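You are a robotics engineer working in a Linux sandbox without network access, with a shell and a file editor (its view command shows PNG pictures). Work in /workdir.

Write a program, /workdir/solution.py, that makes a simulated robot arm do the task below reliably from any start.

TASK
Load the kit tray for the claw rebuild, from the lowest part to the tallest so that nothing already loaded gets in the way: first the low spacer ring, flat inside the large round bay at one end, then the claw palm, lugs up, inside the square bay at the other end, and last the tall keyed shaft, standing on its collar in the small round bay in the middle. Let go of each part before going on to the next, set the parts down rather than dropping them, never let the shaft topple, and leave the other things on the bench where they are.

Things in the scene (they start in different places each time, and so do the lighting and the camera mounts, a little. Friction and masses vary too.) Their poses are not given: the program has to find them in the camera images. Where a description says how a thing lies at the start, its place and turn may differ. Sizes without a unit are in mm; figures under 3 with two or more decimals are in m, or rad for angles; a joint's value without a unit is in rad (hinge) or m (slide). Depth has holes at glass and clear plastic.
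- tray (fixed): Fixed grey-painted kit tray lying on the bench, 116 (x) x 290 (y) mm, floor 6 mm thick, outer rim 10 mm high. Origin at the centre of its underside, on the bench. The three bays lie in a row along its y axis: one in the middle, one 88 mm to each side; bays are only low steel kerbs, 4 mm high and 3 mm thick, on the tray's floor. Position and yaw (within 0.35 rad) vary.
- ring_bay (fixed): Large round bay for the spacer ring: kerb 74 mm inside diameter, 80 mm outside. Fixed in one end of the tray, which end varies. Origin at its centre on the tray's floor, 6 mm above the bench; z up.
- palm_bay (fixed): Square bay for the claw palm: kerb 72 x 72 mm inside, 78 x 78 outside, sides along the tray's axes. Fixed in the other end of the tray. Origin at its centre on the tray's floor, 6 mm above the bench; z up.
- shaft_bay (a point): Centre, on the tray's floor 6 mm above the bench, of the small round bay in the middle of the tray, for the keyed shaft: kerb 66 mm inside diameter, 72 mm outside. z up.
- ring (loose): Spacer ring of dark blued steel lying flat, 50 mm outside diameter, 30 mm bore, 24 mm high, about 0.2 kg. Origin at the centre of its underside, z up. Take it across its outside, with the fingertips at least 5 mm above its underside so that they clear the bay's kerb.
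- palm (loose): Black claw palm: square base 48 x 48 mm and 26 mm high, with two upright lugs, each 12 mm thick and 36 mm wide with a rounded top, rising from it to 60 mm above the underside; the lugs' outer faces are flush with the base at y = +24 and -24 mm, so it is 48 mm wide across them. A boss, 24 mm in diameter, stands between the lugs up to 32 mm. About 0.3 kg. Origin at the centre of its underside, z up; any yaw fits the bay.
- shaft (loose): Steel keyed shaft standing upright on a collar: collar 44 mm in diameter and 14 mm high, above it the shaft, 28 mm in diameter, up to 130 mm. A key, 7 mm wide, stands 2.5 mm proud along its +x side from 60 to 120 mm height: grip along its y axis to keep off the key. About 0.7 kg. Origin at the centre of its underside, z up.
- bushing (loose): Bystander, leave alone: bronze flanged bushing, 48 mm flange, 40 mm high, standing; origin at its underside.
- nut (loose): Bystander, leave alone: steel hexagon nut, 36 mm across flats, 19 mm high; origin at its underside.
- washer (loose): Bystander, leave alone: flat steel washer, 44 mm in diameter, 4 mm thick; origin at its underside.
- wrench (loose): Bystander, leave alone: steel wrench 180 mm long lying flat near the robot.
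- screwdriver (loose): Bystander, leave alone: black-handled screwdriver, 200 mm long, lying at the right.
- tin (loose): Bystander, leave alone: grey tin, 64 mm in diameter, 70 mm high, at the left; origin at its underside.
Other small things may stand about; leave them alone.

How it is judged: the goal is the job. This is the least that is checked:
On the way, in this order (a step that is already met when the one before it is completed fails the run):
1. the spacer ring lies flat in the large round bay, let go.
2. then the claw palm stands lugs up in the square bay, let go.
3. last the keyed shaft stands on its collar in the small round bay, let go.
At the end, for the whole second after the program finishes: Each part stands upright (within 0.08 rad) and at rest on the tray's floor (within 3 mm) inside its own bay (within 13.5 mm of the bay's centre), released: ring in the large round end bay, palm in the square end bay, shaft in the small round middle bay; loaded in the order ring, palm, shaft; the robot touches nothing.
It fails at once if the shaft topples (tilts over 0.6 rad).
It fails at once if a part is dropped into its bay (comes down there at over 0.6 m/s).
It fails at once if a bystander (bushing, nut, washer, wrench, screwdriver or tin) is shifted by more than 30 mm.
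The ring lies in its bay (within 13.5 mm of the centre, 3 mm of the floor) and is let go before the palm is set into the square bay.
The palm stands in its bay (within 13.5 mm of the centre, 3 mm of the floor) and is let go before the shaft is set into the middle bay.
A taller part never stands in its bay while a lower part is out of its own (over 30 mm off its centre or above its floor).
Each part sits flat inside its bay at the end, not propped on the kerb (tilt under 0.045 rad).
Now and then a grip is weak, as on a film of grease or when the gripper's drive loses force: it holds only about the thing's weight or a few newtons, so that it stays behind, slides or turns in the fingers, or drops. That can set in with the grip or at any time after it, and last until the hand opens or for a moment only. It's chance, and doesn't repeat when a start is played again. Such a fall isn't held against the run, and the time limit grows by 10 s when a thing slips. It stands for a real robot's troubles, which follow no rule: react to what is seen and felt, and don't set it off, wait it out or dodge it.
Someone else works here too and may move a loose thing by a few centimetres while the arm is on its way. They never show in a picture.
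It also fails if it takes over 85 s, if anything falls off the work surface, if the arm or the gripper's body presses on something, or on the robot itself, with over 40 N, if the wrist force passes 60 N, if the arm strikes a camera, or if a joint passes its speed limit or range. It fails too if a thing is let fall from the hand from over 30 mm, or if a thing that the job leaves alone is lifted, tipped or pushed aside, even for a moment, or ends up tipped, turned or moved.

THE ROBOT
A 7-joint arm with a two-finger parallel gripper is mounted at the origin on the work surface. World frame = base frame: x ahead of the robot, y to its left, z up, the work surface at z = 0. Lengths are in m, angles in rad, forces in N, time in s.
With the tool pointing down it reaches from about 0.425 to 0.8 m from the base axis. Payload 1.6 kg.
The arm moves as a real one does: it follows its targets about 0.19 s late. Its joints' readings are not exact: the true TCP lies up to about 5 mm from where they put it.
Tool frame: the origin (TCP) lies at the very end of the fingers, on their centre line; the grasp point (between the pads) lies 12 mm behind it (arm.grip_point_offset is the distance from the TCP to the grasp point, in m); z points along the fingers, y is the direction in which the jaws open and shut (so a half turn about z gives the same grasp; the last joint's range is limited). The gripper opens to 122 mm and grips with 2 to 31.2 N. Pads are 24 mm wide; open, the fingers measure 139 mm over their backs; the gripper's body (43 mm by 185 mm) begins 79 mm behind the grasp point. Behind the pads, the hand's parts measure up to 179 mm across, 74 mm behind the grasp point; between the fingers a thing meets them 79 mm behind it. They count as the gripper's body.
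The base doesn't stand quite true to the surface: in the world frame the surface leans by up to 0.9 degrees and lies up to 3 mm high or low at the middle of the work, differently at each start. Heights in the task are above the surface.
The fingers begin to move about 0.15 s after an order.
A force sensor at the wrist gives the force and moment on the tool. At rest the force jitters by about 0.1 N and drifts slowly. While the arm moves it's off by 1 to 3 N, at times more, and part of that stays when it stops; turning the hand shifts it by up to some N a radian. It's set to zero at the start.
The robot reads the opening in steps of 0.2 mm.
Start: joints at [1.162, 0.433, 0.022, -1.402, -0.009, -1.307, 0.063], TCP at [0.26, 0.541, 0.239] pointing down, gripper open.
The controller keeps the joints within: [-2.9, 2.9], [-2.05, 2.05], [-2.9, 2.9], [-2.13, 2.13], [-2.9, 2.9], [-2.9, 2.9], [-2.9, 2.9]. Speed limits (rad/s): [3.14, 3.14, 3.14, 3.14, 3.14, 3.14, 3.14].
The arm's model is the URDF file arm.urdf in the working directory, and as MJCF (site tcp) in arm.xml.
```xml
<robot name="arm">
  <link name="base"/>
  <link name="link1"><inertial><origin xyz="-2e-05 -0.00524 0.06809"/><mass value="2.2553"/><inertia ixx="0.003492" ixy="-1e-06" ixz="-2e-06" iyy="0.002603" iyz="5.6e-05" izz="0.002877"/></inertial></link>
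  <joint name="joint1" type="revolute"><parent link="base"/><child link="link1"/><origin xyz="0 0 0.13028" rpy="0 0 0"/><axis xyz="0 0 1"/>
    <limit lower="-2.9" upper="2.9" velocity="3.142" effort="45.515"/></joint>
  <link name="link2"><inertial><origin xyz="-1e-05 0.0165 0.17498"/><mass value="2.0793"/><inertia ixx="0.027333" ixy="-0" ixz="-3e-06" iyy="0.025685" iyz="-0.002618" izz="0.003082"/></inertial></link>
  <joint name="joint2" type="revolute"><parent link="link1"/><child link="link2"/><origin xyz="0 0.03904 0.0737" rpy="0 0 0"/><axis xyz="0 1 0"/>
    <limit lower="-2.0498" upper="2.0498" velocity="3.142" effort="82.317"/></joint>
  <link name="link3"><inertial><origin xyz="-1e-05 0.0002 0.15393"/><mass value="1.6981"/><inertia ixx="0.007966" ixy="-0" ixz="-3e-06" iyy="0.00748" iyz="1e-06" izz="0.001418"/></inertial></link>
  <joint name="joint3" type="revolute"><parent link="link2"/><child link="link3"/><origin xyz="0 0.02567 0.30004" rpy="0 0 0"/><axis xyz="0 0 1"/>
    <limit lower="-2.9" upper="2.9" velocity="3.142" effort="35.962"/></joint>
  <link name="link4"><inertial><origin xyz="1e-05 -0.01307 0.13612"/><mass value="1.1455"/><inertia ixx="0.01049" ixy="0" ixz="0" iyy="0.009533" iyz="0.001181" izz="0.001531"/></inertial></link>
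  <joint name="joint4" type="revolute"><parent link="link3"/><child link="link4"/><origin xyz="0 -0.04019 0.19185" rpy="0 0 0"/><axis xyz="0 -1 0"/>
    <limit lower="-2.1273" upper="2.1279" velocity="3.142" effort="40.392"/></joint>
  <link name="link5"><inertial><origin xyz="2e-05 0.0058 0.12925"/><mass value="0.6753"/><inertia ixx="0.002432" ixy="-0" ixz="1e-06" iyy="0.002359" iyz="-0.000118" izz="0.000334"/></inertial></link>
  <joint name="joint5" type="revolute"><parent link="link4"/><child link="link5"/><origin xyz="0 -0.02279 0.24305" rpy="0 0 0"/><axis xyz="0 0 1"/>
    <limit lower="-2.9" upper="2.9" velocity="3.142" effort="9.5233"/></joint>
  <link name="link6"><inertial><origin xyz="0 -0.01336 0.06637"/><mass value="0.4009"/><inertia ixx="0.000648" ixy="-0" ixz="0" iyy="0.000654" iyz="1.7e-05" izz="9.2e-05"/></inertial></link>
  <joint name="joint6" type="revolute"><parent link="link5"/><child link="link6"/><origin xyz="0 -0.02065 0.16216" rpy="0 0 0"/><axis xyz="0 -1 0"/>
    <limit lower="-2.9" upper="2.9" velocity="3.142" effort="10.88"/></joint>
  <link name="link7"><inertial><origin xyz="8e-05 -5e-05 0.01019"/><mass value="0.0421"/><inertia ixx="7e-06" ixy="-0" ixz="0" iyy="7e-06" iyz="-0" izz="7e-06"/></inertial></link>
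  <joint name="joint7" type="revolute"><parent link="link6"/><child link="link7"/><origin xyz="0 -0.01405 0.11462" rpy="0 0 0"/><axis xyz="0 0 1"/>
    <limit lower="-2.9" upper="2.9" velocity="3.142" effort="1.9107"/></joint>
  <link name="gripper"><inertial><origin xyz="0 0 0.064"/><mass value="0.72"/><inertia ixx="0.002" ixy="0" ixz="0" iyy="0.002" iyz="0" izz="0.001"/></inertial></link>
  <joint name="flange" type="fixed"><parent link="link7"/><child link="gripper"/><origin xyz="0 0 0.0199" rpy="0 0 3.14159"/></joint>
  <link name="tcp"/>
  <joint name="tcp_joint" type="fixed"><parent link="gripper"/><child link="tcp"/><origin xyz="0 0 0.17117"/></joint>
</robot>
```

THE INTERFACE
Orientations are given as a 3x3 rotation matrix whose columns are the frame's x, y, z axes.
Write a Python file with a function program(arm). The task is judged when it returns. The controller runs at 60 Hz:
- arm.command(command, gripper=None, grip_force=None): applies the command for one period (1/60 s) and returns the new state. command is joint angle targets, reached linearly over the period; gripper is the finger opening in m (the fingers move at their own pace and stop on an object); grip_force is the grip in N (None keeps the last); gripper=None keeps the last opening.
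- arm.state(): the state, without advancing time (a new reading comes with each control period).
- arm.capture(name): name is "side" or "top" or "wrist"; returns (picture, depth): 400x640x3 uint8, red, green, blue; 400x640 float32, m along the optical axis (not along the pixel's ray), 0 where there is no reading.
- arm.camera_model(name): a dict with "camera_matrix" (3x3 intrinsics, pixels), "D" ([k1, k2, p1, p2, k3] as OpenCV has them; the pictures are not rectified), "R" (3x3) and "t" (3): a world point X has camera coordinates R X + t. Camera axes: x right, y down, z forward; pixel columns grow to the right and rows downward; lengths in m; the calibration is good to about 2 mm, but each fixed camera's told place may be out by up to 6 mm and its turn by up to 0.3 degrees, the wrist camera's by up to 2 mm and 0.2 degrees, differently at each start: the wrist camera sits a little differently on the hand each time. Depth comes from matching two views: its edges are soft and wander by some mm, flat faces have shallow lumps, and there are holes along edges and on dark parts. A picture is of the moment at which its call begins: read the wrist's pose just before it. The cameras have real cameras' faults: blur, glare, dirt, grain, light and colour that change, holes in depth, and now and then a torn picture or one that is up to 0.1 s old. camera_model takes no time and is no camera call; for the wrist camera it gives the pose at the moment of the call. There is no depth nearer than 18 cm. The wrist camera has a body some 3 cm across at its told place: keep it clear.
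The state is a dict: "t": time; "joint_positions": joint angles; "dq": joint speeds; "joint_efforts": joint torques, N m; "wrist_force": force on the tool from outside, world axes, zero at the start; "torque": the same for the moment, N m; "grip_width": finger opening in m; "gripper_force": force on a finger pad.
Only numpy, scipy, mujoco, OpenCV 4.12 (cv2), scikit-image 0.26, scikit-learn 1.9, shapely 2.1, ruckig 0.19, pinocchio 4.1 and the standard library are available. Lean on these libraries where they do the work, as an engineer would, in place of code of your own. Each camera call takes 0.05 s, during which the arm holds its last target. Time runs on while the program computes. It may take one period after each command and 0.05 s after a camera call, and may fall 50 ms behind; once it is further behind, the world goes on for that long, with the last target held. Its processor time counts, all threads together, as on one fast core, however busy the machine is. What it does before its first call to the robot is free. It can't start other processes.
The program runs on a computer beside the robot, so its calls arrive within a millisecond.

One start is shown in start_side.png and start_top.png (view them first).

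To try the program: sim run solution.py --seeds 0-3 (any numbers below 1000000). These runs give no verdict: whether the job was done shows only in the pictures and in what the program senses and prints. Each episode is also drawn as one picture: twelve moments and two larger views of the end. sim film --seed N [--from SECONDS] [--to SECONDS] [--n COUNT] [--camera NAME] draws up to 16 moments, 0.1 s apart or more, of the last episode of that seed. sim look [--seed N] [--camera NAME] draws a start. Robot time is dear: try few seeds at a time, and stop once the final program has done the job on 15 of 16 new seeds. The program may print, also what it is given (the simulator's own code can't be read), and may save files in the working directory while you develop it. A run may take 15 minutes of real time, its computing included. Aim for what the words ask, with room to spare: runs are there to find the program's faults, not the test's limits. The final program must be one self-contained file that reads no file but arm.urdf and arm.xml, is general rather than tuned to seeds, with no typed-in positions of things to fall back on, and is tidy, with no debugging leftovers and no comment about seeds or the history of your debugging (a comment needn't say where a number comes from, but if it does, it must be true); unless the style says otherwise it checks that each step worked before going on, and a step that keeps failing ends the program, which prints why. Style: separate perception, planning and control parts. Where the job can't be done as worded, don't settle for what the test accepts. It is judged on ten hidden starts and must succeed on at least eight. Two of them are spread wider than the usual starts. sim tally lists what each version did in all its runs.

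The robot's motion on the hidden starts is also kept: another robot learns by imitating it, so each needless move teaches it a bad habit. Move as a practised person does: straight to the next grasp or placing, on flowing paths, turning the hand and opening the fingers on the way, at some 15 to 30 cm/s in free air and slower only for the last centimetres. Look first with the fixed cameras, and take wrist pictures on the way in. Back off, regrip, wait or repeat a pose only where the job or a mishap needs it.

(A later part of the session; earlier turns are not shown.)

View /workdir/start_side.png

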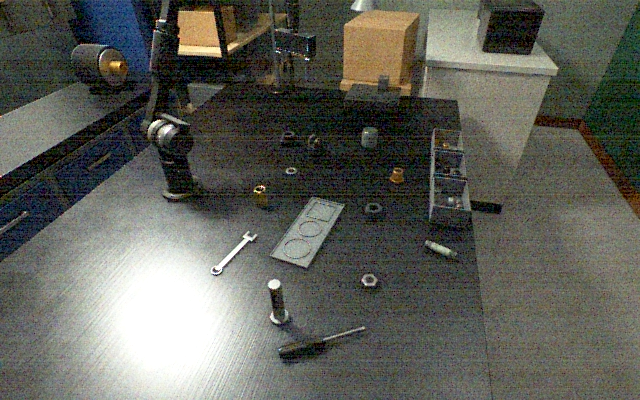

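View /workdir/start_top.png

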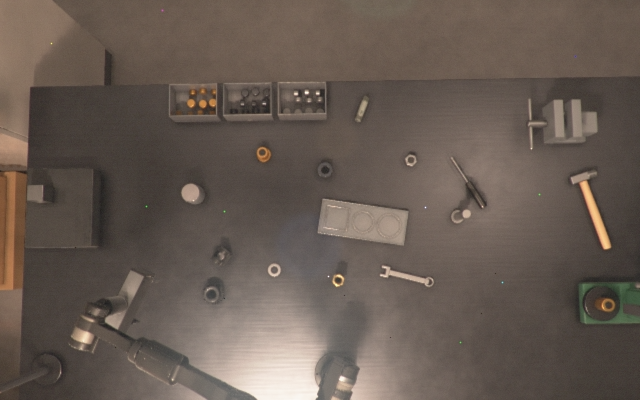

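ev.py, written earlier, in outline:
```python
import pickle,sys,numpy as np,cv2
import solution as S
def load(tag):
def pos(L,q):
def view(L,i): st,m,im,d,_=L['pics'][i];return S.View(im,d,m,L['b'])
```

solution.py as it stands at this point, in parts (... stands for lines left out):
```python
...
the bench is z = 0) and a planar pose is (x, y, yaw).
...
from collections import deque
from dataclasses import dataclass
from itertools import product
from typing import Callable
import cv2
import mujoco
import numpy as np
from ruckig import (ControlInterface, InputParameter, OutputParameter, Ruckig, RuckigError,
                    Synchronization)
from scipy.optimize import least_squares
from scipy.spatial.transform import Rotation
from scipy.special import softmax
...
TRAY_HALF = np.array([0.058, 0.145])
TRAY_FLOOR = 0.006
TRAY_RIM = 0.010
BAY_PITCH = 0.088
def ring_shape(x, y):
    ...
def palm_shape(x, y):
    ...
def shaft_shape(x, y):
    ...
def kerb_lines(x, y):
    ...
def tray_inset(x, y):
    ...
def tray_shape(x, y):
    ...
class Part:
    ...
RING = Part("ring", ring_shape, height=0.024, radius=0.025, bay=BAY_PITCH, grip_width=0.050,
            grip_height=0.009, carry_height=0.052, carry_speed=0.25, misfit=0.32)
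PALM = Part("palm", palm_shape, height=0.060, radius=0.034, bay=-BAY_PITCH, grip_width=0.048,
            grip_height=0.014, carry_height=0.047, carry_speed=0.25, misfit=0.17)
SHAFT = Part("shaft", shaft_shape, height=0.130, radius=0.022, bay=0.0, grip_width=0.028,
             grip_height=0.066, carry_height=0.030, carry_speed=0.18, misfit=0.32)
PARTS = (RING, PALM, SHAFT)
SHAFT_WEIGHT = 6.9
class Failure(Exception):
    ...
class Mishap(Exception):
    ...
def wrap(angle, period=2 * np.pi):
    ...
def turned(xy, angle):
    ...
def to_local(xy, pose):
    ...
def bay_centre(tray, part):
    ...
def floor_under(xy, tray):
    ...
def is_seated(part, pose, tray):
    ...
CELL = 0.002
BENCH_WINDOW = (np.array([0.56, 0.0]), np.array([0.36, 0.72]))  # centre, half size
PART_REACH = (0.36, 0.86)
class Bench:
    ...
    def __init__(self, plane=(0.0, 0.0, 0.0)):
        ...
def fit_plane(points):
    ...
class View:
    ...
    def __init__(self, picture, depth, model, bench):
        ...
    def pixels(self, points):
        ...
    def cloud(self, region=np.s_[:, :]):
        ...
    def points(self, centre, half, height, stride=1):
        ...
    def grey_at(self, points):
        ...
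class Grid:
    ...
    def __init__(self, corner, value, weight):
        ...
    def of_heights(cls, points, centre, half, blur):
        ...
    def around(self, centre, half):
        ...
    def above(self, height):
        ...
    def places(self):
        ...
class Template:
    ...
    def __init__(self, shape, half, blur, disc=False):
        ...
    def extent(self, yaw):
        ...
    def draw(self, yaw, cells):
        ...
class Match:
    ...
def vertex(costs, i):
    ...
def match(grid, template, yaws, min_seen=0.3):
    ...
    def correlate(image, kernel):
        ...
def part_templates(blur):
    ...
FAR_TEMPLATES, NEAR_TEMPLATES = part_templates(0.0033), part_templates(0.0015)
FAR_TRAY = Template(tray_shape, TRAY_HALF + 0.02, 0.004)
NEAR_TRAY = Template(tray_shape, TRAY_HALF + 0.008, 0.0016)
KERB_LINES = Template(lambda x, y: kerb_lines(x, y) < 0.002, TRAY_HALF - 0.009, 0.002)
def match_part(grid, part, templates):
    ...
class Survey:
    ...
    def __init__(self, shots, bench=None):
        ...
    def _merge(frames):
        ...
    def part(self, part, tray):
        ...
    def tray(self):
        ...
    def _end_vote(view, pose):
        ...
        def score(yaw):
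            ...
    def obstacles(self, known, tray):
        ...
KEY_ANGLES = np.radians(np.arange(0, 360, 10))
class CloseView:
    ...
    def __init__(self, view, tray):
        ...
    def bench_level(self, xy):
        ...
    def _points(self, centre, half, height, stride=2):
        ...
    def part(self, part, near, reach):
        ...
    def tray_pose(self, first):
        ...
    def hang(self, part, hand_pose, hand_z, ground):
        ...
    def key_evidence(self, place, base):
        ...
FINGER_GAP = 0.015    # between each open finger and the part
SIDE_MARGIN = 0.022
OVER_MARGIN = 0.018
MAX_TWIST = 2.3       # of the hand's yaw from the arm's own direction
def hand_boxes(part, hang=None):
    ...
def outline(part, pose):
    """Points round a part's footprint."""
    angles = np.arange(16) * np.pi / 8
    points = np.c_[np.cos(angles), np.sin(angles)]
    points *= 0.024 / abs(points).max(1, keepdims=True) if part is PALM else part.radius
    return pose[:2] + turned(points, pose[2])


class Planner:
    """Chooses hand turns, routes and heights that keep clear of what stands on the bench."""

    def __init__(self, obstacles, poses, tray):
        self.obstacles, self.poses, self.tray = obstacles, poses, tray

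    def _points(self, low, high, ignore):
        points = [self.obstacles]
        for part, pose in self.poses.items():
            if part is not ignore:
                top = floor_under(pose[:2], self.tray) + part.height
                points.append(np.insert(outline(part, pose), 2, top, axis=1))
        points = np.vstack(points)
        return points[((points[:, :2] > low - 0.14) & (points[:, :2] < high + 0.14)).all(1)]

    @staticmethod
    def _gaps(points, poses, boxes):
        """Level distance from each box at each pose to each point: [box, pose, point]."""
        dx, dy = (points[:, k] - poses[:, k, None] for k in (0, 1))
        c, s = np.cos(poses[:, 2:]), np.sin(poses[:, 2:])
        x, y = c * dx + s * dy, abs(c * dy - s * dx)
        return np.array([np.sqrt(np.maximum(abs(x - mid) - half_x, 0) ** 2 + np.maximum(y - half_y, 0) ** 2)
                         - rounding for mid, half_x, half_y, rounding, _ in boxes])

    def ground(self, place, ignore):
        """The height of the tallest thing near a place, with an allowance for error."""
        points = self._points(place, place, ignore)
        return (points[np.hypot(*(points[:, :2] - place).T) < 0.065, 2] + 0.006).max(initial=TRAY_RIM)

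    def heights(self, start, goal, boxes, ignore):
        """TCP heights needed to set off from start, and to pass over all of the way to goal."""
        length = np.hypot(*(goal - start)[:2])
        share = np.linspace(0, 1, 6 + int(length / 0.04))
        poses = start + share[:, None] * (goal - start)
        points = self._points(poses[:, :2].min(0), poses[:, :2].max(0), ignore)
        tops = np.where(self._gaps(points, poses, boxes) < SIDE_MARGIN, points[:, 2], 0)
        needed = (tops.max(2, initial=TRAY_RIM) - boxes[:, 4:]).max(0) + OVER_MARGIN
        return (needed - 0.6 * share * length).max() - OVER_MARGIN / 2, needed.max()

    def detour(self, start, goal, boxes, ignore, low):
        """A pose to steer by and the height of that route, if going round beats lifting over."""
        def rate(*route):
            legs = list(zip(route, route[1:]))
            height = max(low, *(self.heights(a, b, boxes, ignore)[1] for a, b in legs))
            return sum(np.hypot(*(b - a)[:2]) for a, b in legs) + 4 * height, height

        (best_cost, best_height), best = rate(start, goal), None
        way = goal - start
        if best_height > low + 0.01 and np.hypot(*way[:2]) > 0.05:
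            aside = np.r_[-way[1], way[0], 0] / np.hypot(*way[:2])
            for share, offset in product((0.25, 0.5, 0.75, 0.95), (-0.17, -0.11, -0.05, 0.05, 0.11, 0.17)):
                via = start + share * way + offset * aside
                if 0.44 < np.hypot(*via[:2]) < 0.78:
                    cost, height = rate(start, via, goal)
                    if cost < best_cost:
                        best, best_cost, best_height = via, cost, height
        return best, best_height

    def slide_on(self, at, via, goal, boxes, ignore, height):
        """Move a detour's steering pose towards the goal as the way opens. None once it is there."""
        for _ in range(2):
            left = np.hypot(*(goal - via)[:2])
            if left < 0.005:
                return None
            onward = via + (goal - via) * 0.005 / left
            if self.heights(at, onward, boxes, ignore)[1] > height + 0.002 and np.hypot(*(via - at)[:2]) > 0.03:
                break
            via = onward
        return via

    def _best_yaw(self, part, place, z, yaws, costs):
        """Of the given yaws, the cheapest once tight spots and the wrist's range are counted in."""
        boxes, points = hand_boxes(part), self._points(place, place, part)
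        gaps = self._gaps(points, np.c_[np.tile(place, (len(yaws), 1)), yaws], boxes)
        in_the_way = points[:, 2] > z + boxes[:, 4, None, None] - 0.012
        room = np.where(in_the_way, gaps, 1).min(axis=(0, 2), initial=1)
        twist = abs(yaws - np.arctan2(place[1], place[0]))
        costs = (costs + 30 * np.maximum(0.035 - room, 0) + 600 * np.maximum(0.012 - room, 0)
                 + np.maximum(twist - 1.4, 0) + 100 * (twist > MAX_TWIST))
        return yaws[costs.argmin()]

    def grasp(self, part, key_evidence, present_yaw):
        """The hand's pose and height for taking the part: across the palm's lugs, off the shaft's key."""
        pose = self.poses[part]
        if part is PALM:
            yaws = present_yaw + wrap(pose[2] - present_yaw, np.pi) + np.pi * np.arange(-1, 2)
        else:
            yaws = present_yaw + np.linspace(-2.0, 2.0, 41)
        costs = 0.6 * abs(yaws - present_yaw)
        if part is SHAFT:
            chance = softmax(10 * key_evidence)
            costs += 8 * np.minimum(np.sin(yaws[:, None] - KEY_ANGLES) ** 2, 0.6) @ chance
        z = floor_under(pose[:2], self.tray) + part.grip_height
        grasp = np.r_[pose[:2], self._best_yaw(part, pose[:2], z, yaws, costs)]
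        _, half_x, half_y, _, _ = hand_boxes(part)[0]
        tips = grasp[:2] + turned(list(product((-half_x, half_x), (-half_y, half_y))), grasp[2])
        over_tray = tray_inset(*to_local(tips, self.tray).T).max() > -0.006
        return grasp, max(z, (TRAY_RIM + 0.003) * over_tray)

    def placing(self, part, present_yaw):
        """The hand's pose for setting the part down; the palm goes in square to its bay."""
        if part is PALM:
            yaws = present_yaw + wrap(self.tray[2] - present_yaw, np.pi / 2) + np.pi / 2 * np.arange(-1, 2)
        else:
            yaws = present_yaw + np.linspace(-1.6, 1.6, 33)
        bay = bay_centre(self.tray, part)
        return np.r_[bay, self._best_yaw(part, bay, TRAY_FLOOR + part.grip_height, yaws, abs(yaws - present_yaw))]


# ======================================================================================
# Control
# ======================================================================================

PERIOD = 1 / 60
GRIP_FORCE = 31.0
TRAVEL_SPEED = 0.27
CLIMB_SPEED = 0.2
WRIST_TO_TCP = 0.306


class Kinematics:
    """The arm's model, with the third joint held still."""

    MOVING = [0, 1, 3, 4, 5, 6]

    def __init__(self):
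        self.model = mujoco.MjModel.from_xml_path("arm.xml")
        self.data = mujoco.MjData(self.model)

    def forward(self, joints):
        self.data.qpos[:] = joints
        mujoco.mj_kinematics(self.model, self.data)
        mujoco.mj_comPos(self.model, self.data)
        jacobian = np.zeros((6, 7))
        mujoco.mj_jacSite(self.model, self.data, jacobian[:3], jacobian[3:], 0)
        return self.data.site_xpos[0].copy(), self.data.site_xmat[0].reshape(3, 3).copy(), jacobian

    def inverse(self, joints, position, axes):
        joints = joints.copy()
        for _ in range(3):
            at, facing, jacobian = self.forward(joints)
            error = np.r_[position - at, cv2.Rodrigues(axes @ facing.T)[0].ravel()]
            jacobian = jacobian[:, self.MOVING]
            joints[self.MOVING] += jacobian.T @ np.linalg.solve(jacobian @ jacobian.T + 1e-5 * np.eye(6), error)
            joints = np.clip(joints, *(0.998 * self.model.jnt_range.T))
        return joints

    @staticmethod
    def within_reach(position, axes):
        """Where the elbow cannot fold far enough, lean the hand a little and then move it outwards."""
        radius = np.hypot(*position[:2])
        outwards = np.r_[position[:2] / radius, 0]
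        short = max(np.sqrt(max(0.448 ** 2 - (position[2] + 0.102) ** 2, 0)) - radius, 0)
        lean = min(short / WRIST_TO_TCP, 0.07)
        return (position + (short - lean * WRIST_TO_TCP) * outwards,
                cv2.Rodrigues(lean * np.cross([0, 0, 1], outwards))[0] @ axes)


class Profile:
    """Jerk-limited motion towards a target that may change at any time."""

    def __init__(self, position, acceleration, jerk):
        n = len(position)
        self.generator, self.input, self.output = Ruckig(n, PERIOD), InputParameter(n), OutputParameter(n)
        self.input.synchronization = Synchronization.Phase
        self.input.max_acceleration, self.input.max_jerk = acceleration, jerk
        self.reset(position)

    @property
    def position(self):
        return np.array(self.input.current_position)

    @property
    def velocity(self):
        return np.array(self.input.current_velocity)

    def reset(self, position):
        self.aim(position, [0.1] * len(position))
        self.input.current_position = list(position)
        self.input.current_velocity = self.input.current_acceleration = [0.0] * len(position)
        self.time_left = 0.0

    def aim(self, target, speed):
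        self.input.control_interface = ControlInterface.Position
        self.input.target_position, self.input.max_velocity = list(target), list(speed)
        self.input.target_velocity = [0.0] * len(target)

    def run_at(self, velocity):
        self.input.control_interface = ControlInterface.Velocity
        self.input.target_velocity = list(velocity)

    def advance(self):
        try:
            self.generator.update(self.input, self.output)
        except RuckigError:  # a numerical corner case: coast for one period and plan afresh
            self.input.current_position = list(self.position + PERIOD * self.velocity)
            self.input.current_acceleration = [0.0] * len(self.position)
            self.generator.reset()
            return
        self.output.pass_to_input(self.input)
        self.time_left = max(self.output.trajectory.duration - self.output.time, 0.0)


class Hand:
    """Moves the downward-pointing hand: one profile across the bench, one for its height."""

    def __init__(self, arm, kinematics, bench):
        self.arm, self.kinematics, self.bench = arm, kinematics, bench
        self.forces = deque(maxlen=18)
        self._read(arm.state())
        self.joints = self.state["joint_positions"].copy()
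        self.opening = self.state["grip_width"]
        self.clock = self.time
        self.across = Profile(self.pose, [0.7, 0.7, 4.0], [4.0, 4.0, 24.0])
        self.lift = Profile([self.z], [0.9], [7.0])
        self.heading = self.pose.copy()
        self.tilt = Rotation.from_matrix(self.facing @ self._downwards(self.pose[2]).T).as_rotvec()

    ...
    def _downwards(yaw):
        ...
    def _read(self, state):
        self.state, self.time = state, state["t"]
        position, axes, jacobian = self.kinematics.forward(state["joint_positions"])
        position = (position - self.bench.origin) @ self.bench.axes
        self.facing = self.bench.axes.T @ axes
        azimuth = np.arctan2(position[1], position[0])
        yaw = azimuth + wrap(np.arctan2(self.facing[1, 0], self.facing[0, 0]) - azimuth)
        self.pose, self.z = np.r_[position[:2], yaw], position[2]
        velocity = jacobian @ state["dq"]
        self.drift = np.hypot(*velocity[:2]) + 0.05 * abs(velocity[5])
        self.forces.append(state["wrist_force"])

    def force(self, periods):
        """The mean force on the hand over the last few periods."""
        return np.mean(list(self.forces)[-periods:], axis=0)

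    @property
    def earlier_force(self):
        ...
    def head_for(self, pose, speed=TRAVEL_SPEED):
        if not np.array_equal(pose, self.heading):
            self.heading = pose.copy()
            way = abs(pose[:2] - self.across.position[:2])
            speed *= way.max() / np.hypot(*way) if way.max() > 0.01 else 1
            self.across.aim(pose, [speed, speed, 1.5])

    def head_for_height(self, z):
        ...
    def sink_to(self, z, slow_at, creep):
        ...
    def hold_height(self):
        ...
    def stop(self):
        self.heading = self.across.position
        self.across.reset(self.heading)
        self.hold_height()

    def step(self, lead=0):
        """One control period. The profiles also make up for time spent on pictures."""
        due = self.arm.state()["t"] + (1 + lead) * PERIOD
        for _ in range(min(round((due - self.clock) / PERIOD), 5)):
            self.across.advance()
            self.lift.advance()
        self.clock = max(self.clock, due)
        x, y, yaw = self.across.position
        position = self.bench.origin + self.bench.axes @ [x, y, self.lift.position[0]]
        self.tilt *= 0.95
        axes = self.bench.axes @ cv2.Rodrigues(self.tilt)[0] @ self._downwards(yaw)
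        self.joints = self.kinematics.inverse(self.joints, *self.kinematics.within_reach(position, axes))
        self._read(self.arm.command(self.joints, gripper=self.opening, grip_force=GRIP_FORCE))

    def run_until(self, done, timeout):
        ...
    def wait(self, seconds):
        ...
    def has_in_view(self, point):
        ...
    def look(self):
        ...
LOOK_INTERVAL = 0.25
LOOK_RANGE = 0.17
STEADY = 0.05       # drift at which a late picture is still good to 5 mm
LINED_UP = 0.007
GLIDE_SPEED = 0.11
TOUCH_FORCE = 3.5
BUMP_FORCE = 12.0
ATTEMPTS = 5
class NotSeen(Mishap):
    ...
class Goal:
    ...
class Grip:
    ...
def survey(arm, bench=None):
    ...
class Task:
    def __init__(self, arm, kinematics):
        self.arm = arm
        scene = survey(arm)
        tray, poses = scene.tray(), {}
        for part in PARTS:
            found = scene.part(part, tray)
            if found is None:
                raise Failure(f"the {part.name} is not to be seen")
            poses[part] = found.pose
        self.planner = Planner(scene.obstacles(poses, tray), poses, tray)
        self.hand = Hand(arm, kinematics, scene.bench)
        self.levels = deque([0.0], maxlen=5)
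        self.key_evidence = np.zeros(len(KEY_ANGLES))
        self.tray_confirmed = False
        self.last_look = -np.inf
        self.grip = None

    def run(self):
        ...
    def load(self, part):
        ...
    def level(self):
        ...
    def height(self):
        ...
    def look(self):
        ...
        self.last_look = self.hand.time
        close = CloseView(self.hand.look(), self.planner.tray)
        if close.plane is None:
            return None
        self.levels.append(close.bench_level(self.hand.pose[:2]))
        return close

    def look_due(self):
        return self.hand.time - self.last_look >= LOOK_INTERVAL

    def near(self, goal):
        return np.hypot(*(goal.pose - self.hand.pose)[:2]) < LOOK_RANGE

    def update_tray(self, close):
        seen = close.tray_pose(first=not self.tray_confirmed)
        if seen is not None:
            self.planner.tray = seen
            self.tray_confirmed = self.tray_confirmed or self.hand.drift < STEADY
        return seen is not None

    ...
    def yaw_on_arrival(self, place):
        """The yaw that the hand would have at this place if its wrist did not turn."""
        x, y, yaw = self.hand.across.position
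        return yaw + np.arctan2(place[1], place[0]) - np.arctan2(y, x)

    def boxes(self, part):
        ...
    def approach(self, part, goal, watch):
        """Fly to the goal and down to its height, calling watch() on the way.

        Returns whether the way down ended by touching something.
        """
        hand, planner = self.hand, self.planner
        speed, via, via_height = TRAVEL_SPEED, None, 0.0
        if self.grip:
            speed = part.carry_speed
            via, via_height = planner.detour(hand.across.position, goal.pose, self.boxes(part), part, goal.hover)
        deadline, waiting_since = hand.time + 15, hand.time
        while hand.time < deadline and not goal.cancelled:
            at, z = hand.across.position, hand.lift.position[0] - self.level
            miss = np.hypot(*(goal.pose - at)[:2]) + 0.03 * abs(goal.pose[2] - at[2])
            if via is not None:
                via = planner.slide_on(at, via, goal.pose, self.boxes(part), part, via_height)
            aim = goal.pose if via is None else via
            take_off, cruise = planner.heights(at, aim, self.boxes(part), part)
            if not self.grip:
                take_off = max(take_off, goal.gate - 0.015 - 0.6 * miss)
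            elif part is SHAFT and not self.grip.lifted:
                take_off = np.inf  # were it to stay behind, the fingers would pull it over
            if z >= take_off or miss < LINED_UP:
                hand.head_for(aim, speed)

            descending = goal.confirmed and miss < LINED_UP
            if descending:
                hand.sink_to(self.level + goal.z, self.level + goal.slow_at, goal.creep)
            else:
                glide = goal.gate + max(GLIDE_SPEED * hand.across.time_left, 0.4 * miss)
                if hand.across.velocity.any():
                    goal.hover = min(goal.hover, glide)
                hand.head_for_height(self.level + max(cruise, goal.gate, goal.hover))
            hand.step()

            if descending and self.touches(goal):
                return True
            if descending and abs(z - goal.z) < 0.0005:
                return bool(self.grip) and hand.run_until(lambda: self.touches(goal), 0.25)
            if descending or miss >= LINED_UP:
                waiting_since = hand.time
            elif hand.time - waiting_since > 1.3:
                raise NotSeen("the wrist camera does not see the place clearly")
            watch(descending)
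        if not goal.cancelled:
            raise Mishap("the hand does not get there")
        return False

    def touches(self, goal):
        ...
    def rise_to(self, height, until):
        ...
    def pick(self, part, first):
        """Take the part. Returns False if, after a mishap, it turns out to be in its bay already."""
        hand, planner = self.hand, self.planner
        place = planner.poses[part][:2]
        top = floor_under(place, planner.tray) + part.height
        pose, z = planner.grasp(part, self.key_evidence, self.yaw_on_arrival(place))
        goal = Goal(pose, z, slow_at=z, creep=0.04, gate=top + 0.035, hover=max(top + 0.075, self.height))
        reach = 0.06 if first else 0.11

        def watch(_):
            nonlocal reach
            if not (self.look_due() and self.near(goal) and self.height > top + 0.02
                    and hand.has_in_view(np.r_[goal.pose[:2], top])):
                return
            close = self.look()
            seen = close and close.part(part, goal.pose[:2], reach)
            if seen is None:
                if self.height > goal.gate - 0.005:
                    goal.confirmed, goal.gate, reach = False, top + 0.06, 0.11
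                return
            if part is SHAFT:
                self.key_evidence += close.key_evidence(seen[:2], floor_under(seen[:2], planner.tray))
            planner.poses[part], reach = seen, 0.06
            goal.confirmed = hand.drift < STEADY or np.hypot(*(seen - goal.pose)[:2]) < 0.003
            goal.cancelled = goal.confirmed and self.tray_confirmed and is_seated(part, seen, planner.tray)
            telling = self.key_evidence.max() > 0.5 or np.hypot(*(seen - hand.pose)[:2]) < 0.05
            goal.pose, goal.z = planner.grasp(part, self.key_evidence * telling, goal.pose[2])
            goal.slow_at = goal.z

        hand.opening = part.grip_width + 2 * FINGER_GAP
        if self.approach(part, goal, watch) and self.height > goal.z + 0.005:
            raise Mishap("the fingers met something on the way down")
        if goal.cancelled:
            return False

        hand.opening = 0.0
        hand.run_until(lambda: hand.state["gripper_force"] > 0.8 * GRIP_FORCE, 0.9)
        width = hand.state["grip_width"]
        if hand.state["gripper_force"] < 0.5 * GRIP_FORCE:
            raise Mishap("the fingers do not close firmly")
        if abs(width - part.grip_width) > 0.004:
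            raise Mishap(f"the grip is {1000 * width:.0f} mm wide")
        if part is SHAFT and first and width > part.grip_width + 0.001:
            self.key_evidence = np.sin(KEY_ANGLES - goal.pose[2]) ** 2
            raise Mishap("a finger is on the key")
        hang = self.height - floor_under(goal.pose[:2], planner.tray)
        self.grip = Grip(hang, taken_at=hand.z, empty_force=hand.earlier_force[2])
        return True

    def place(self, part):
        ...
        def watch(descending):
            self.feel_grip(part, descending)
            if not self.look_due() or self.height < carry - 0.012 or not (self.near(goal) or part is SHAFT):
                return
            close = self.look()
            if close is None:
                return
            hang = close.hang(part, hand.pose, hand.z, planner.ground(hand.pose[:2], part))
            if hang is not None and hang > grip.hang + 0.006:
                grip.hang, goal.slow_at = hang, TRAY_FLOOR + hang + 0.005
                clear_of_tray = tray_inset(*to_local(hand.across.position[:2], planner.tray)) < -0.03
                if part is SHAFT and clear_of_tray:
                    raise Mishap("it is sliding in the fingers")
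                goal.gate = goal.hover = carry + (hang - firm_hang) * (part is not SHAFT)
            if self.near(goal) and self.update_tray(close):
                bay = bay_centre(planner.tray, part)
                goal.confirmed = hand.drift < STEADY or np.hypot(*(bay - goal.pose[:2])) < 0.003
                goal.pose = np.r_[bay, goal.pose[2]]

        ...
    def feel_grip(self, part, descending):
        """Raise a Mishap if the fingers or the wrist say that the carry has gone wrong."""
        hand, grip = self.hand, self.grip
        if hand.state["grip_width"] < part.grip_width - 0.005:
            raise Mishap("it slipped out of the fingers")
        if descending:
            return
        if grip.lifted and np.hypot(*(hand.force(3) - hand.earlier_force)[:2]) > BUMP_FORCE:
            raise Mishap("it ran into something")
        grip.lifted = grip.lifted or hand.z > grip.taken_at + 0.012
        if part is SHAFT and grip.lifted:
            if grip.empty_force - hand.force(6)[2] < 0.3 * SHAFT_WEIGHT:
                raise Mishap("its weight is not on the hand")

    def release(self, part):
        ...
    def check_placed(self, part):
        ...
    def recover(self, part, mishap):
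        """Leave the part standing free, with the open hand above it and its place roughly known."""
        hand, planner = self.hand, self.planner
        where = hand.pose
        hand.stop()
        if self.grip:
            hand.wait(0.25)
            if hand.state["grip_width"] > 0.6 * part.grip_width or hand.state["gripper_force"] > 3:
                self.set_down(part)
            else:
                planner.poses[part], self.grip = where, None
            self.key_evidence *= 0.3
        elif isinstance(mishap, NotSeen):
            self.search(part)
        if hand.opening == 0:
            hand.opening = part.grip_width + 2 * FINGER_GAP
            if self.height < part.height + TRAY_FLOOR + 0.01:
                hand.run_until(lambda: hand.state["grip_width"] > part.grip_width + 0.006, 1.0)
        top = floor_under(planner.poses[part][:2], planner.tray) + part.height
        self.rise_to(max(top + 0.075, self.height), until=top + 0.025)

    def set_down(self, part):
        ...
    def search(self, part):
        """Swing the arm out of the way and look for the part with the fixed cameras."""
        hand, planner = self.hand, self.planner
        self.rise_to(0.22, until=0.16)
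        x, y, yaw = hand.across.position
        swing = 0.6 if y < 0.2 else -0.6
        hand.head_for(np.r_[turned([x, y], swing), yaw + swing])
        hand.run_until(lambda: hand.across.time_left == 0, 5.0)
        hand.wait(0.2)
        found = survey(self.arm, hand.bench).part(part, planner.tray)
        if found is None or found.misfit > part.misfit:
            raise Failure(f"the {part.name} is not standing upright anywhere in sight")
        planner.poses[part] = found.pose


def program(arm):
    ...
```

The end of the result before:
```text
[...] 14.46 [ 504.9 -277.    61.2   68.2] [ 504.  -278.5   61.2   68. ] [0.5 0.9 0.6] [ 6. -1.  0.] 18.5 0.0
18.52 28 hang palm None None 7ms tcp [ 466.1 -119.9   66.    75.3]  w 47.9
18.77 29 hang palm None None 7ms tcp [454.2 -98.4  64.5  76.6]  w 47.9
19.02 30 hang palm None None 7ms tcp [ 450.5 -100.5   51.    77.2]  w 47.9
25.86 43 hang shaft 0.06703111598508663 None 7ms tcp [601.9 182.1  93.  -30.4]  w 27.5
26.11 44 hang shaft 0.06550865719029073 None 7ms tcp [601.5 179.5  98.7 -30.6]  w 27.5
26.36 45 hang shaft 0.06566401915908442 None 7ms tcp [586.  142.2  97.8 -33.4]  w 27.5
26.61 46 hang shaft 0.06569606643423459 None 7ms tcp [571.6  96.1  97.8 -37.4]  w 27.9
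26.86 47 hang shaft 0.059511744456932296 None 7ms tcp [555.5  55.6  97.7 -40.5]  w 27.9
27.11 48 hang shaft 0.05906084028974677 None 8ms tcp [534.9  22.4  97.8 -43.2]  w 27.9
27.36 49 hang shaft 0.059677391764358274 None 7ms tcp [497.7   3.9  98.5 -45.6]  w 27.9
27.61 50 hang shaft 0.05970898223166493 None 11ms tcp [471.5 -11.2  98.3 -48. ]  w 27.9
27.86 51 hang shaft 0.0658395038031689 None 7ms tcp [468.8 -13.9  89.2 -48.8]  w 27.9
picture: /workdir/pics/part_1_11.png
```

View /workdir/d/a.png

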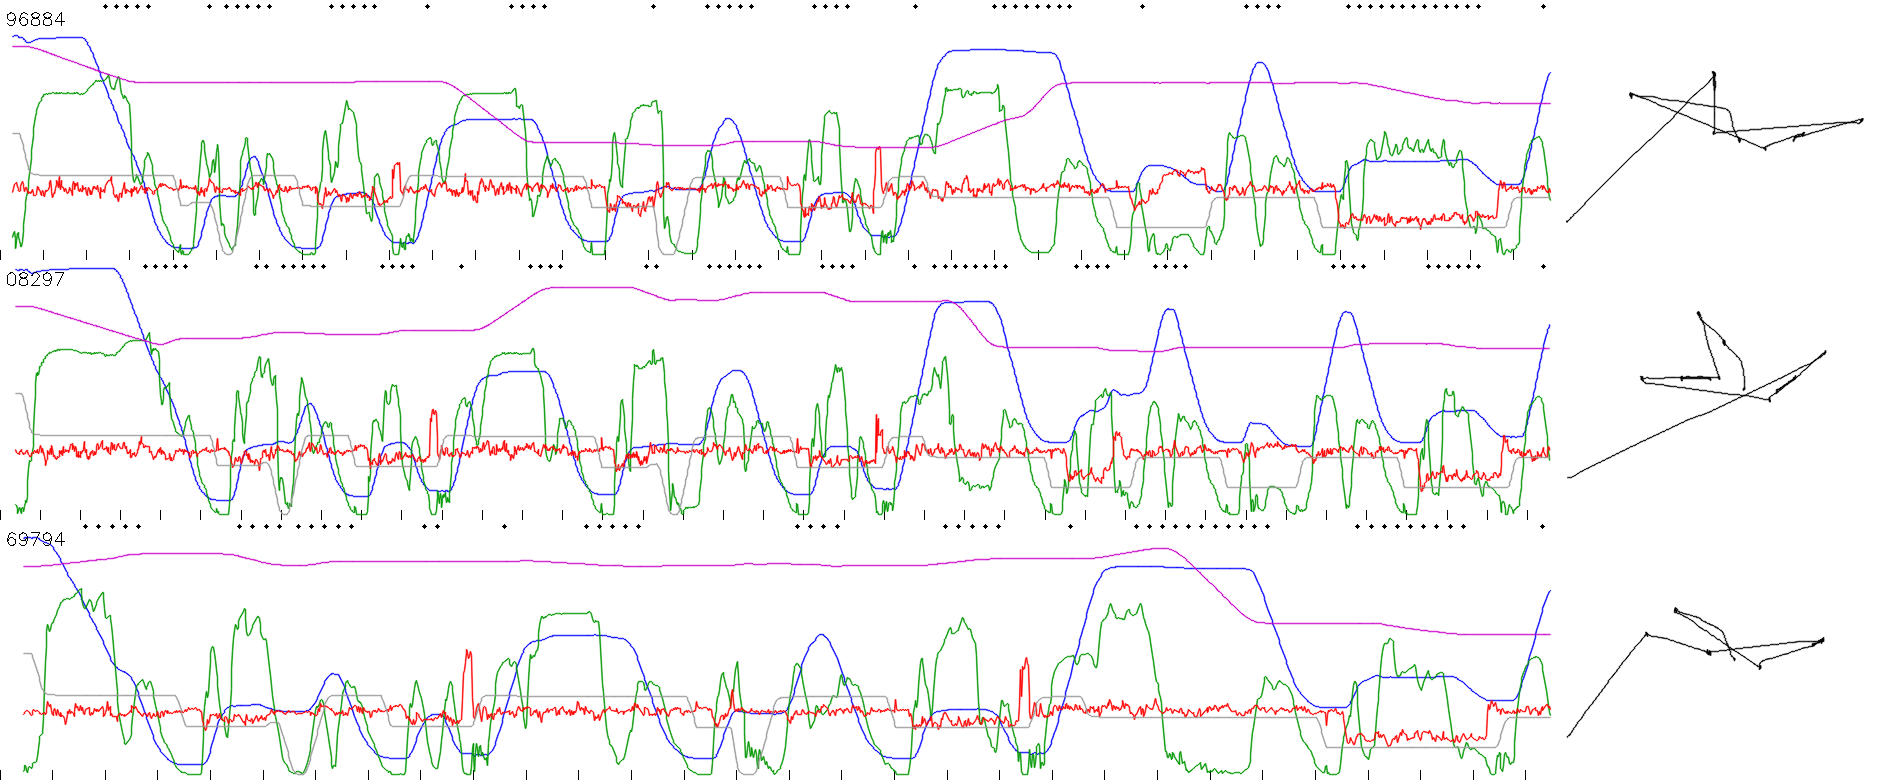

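```bash
cd /workdir; python3 - <<'E'
s=open('p2.py').read()
def rep(a,b):
    global s
    assert s.count(a)==1,(s.count(a),a)
    s=s.replace(a,b)
rep("one profile across the bench, one for its height.","one profile each for its place, its yaw and its height.")
rep("Profile(self.pose, [0.7, 0.7, 4.0], [4.0, 4.0, 24.0])","Profile(self.pose[:2], [0.7, 0.7], [4.0, 4.0])\n        self.turn = Profile(self.pose[2:], [5.0], [30.0])")
rep('''    def force(self, periods):''','''    @property
    def commanded(self):
        """The planar pose that is being sent to the arm."""
        return np.r_[self.across.position, self.turn.position]

    def force(self, periods):''')
rep('''            way = abs(pose[:2] - self.across.position[:2])
            speed *= way.max() / np.hypot(*way) if way.max() > 0.01 else 1
            self.across.aim(pose, [speed, speed, 1.5])
''','''            way = abs(pose - self.commanded)
            length = np.hypot(*way[:2])
            self.turn.aim(pose[2:], [np.clip(way[2] * speed / (length + 0.02), 0.2, TURN_SPEED)])
            self.across.aim(pose[:2], [speed * (way[:2].max() / length if length > 0.01 else 1)] * 2)
''')
rep("CLIMB_SPEED = 0.2\n","CLIMB_SPEED = 0.2\nTURN_SPEED = 1.8\n")
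rep('''        self.heading = self.across.position
        self.across.reset(self.heading)
''','''        self.heading = self.commanded
        self.across.reset(self.heading[:2])
        self.turn.reset(self.heading[2:])
''')
rep('''            self.across.advance()
            self.lift.advance()
''','''            for profile in (self.across, self.turn, self.lift):
                profile.advance()
''')
rep("        x, y, yaw = self.across.position\n        position = self.bench.origin","        x, y, yaw = self.commanded\n        position = self.bench.origin")
s=s.replace("hand.across.position[:2]","hand.across.position @@").replace("hand.across.position @@","hand.across.XX").replace("hand.across.position","hand.commanded").replace("hand.across.XX","hand.across.position")
rep('''            miss = np.hypot(*(goal.pose - at)[:2]) + 0.03 * abs(goal.pose[2] - at[2])
''','''            # Open fingers can finish turning round the shaft while they go down it.
            free_turn = 1.0 if part is SHAFT and not self.grip else 0.0
            miss = np.hypot(*(goal.pose - at)[:2]) + 0.03 * max(abs(goal.pose[2] - at[2]) - free_turn, 0)
''')
rep('''                return bool(self.grip) and hand.run_until(lambda: self.touches(goal), 0.25)
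''','''                if self.grip:
                    return hand.run_until(lambda: self.touches(goal), 0.25)
                if hand.turn.time_left == 0:
                    return False
''')
rep('''        seen = close.tray_pose(first=not self.tray_confirmed)
        if seen is not None:
            self.planner.tray = seen
            self.tray_confirmed = self.tray_confirmed or self.hand.drift < STEADY
        return seen is not None
''','''        """Pictures taken on the move may be late, so once the tray is known they only refine it."""
        seen = close.tray_pose(first=not self.tray_confirmed)
        if seen is not None:
            trusted = self.hand.drift < STEADY or np.hypot(*(seen - self.planner.tray)[:2]) < 0.003
            if trusted or not self.tray_confirmed:
                self.planner.tray, self.tray_confirmed = seen, trusted
''')
rep('''            if self.near(goal) and self.update_tray(close):
                bay = bay_centre(planner.tray, part)
                goal.confirmed = hand.drift < STEADY or np.hypot(*(bay - goal.pose[:2])) < 0.003
                goal.pose = np.r_[bay, goal.pose[2]]
''','''            if self.near(goal):
                self.update_tray(close)
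                goal.pose = np.r_[bay_centre(planner.tray, part), goal.pose[2]]
                goal.confirmed = self.tray_confirmed
''')
rep('''            if not self.look_due() or self.height < carry - 0.012 or not (self.near(goal) or part is SHAFT):
                return
            close = self.look()
''','''            due = self.look_due() if self.near(goal) else part is SHAFT and self.look_due(2 * LOOK_INTERVAL)
            close = self.look() if due and self.height > carry - 0.012 else None
''')
rep('''    def look_due(self):
        return self.hand.time - self.last_look >= LOOK_INTERVAL''','''    def look_due(self, interval=LOOK_INTERVAL):
        return self.hand.time - self.last_look >= interval''')
rep('''                clear_of_tray = tray_inset(*to_local(hand.across.position, planner.tray)) < -0.03
                if part is SHAFT and clear_of_tray:
''','''                if part is SHAFT and planner.is_bare(hand.across.position, part):
''')
rep('''    def heights(self, start''','''    def is_bare(self, place, part):
        """Whether the part could stand here, clear of the tray and of other things."""
        return (tray_inset(*to_local(place, self.tray)) < -part.radius - 0.008
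                and self.ground(place, part, part.radius + 0.008) == TRAY_RIM)

    def heights(self, start''')
rep("def ground(self, place, ignore):","def ground(self, place, ignore, radius=0.065):")
rep(".T) < 0.065, 2]",".T) < radius, 2]")
rep('''        if part is SHAFT and grip.lifted:
            if grip.empty_force - hand.force(6)[2] < 0.3 * SHAFT_WEIGHT:
                raise Mishap("its weight is not on the hand")
''','''        if part is SHAFT:
            if grip.lifted and grip.empty_force - hand.force(6)[2] < 0.3 * SHAFT_WEIGHT:
                raise Mishap("its weight is not on the hand")
            if max(hand.squeezes) < 0.7 * GRIP_FORCE and self.planner.is_bare(hand.across.position, part):
                raise Mishap("the grip has gone weak")
''')
rep("        self.forces = deque(maxlen=18)\n","        self.forces, self.squeezes = deque(maxlen=18), deque(maxlen=3)\n")
rep('''        self.forces.append(state["wrist_force"])
''','''        self.forces.append(state["wrist_force"])
        self.squeezes.append(state["gripper_force"])
''')
rep('''            if found is None:
                raise Failure(f"the {part.name} is not to be seen")
            poses[part] = found.pose
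''','''            if found and found.misfit < part.misfit:
                poses[part] = found.pose
''')
rep('''        place = planner.poses[part][:2]
''','''        if part not in planner.poses:
            raise NotSeen("the fixed cameras did not show it")
        place = planner.poses[part][:2]
''')
rep('''            planner.poses[part], reach = seen, 0.06
''','''            if not first and not self.tray_confirmed:
                self.update_tray(close)
            planner.poses[part], reach = seen, 0.06
''')
rep('''        if hand.opening == 0:
            hand.opening = part.grip_width + 2 * FINGER_GAP
            if self.height < part.height + TRAY_FLOOR + 0.01:
                hand.run_until(lambda: hand.state["grip_width"] > part.grip_width + 0.006, 1.0)
''','''        elif hand.opening == 0:
            self.release(part)
''')
rep("self.rise_to(max(top + 0.075, self.height), until=top + 0.025)","self.rise_to(max(top + 0.06, self.height), until=top + 0.015)")
rep("with the open hand above it","with the hand above it")
rep('''        if found is None or found.misfit > part.misfit:
            raise Failure(f"the {part.name} is not standing upright anywhere in sight")
        planner.poses[part] = found.pose
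''','''        if found is None or found.misfit > 1.25 * part.misfit:
            raise Failure(f"the {part.name} is not standing upright anywhere in sight")
        planner.poses[part] = found.pose
''')
rep('''                self.key_evidence += close''' ,'''                self.key_evidence += close''')
open('p2.py','w').write(s)
E
cat p1.py p2.py > solution.py
cat > t3.py <<'E'
from ev import *
from solution import *
import solution
res={p.name:[] for p in PARTS};gf=[]
for tag in ['42500','96344','72693','65806','63783','67518','31963','04525','96884','08297','69794']:
    L=load(tag);G=np.array([l[0]['gripper_force'] for l in L['log']]);W=np.array([l[0]['grip_width'] for l in L['log']]);O=np.array([l[2] for l in L['log']])
    k=np.where((abs(W-.0275)<.0004)&(O==0))[0][3:];gf.append(min(G[i-2:i+1].max() for i in k))
    tray=[e[7][0] for e in L['ev'] if e[2]=='part'][-1]
    sv=Survey({n:([f[1] for f in L['fix'] if f[4]==n][0],[(f[2],f[3]) for f in L['fix'] if f[4]==n]) for n in('top','side')})
    ob=sv.obstacles({p:L['init'][0][p.name] for p in PARTS},tray)
    for i in range(0,len(L['pics']),1):
        st=L['pics'][i][0];q=pos(L,st['joint_positions'])/1e3
        if st['gripper_force']>1: continue
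        c=CloseView(view(L,i),tray)
        if c.plane is None: continue
        o=ob[np.hypot(*(ob[:,:2]-q[:2]).T)<.2]
        if not len(o): continue
        for cen in o[::25,:2]:
          for p in PARTS:
            half=np.full(2,.03+p.radius+.01);pts=c._points(cen,half,p.height+.03);f=match_part(Grid.of_heights(pts,cen,half,.0012),p,NEAR_TEMPLATES)
            if f and np.hypot(*(f.pose-L['init'][0][p.name])[:2])>.045 and np.hypot(*(ob[:,:2]-f.pose[:2]).T).min()<.025: res[p.name].append((round(float(f.misfit),2),round(float(f.seen),2),tag,i))
for k,v in res.items(): print(k,len(v),sorted(v)[:10])
print(gf)
E
python3 t3.py
```

```text
ring 391 [(0.21, 0.3, '31963', 14), (0.21, 0.3, '31963', 14), (0.22, 0.41, '69794', 3), (0.23, 0.31, '08297', 6), (0.23, 0.32, '08297', 6), (0.24, 0.39, '67518', 16), (0.25, 0.31, '63783', 15), (0.26, 0.32, '63783', 15), (0.26, 0.32, '63783', 15), (0.26, 0.33, '69794', 4)]
palm 427 [(0.1, 0.31, '96884', 1), (0.1, 0.31, '96884', 1), (0.11, 0.39, '67518', 1), (0.11, 0.39, '67518', 1), (0.11, 0.45, '08297', 38), (0.12, 0.3, '63783', 14), (0.12, 0.3, '63783', 14), (0.13, 0.31, '63783', 14), (0.14, 0.3, '69794', 39), (0.14, 0.3, '69794', 39)]
shaft 457 [(0.27, 0.5, '96884', 36), (0.27, 0.5, '96884', 36), (0.27, 0.5, '96884', 36), (0.28, 0.32, '63783', 14), (0.28, 0.32, '63783', 14), (0.28, 0.32, '63783', 14), (0.29, 0.31, '42500', 21), (0.29, 0.32, '42500', 21), (0.29, 0.35, '96344', 40), (0.31, 0.31, '65806', 12)]
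[np.float64(30.99949836730957), np.float64(30.992501378059387), np.float64(30.994797348976135), np.float64(30.99773347377777), np.float64(30.99933922290802), np.float64(30.999315977096558), np.float64(30.997315049171448), np.float64(30.999265909194946), np.float64(30.992547869682312), np.float64(12.945971935987473), np.float64(30.998273491859436)]
```

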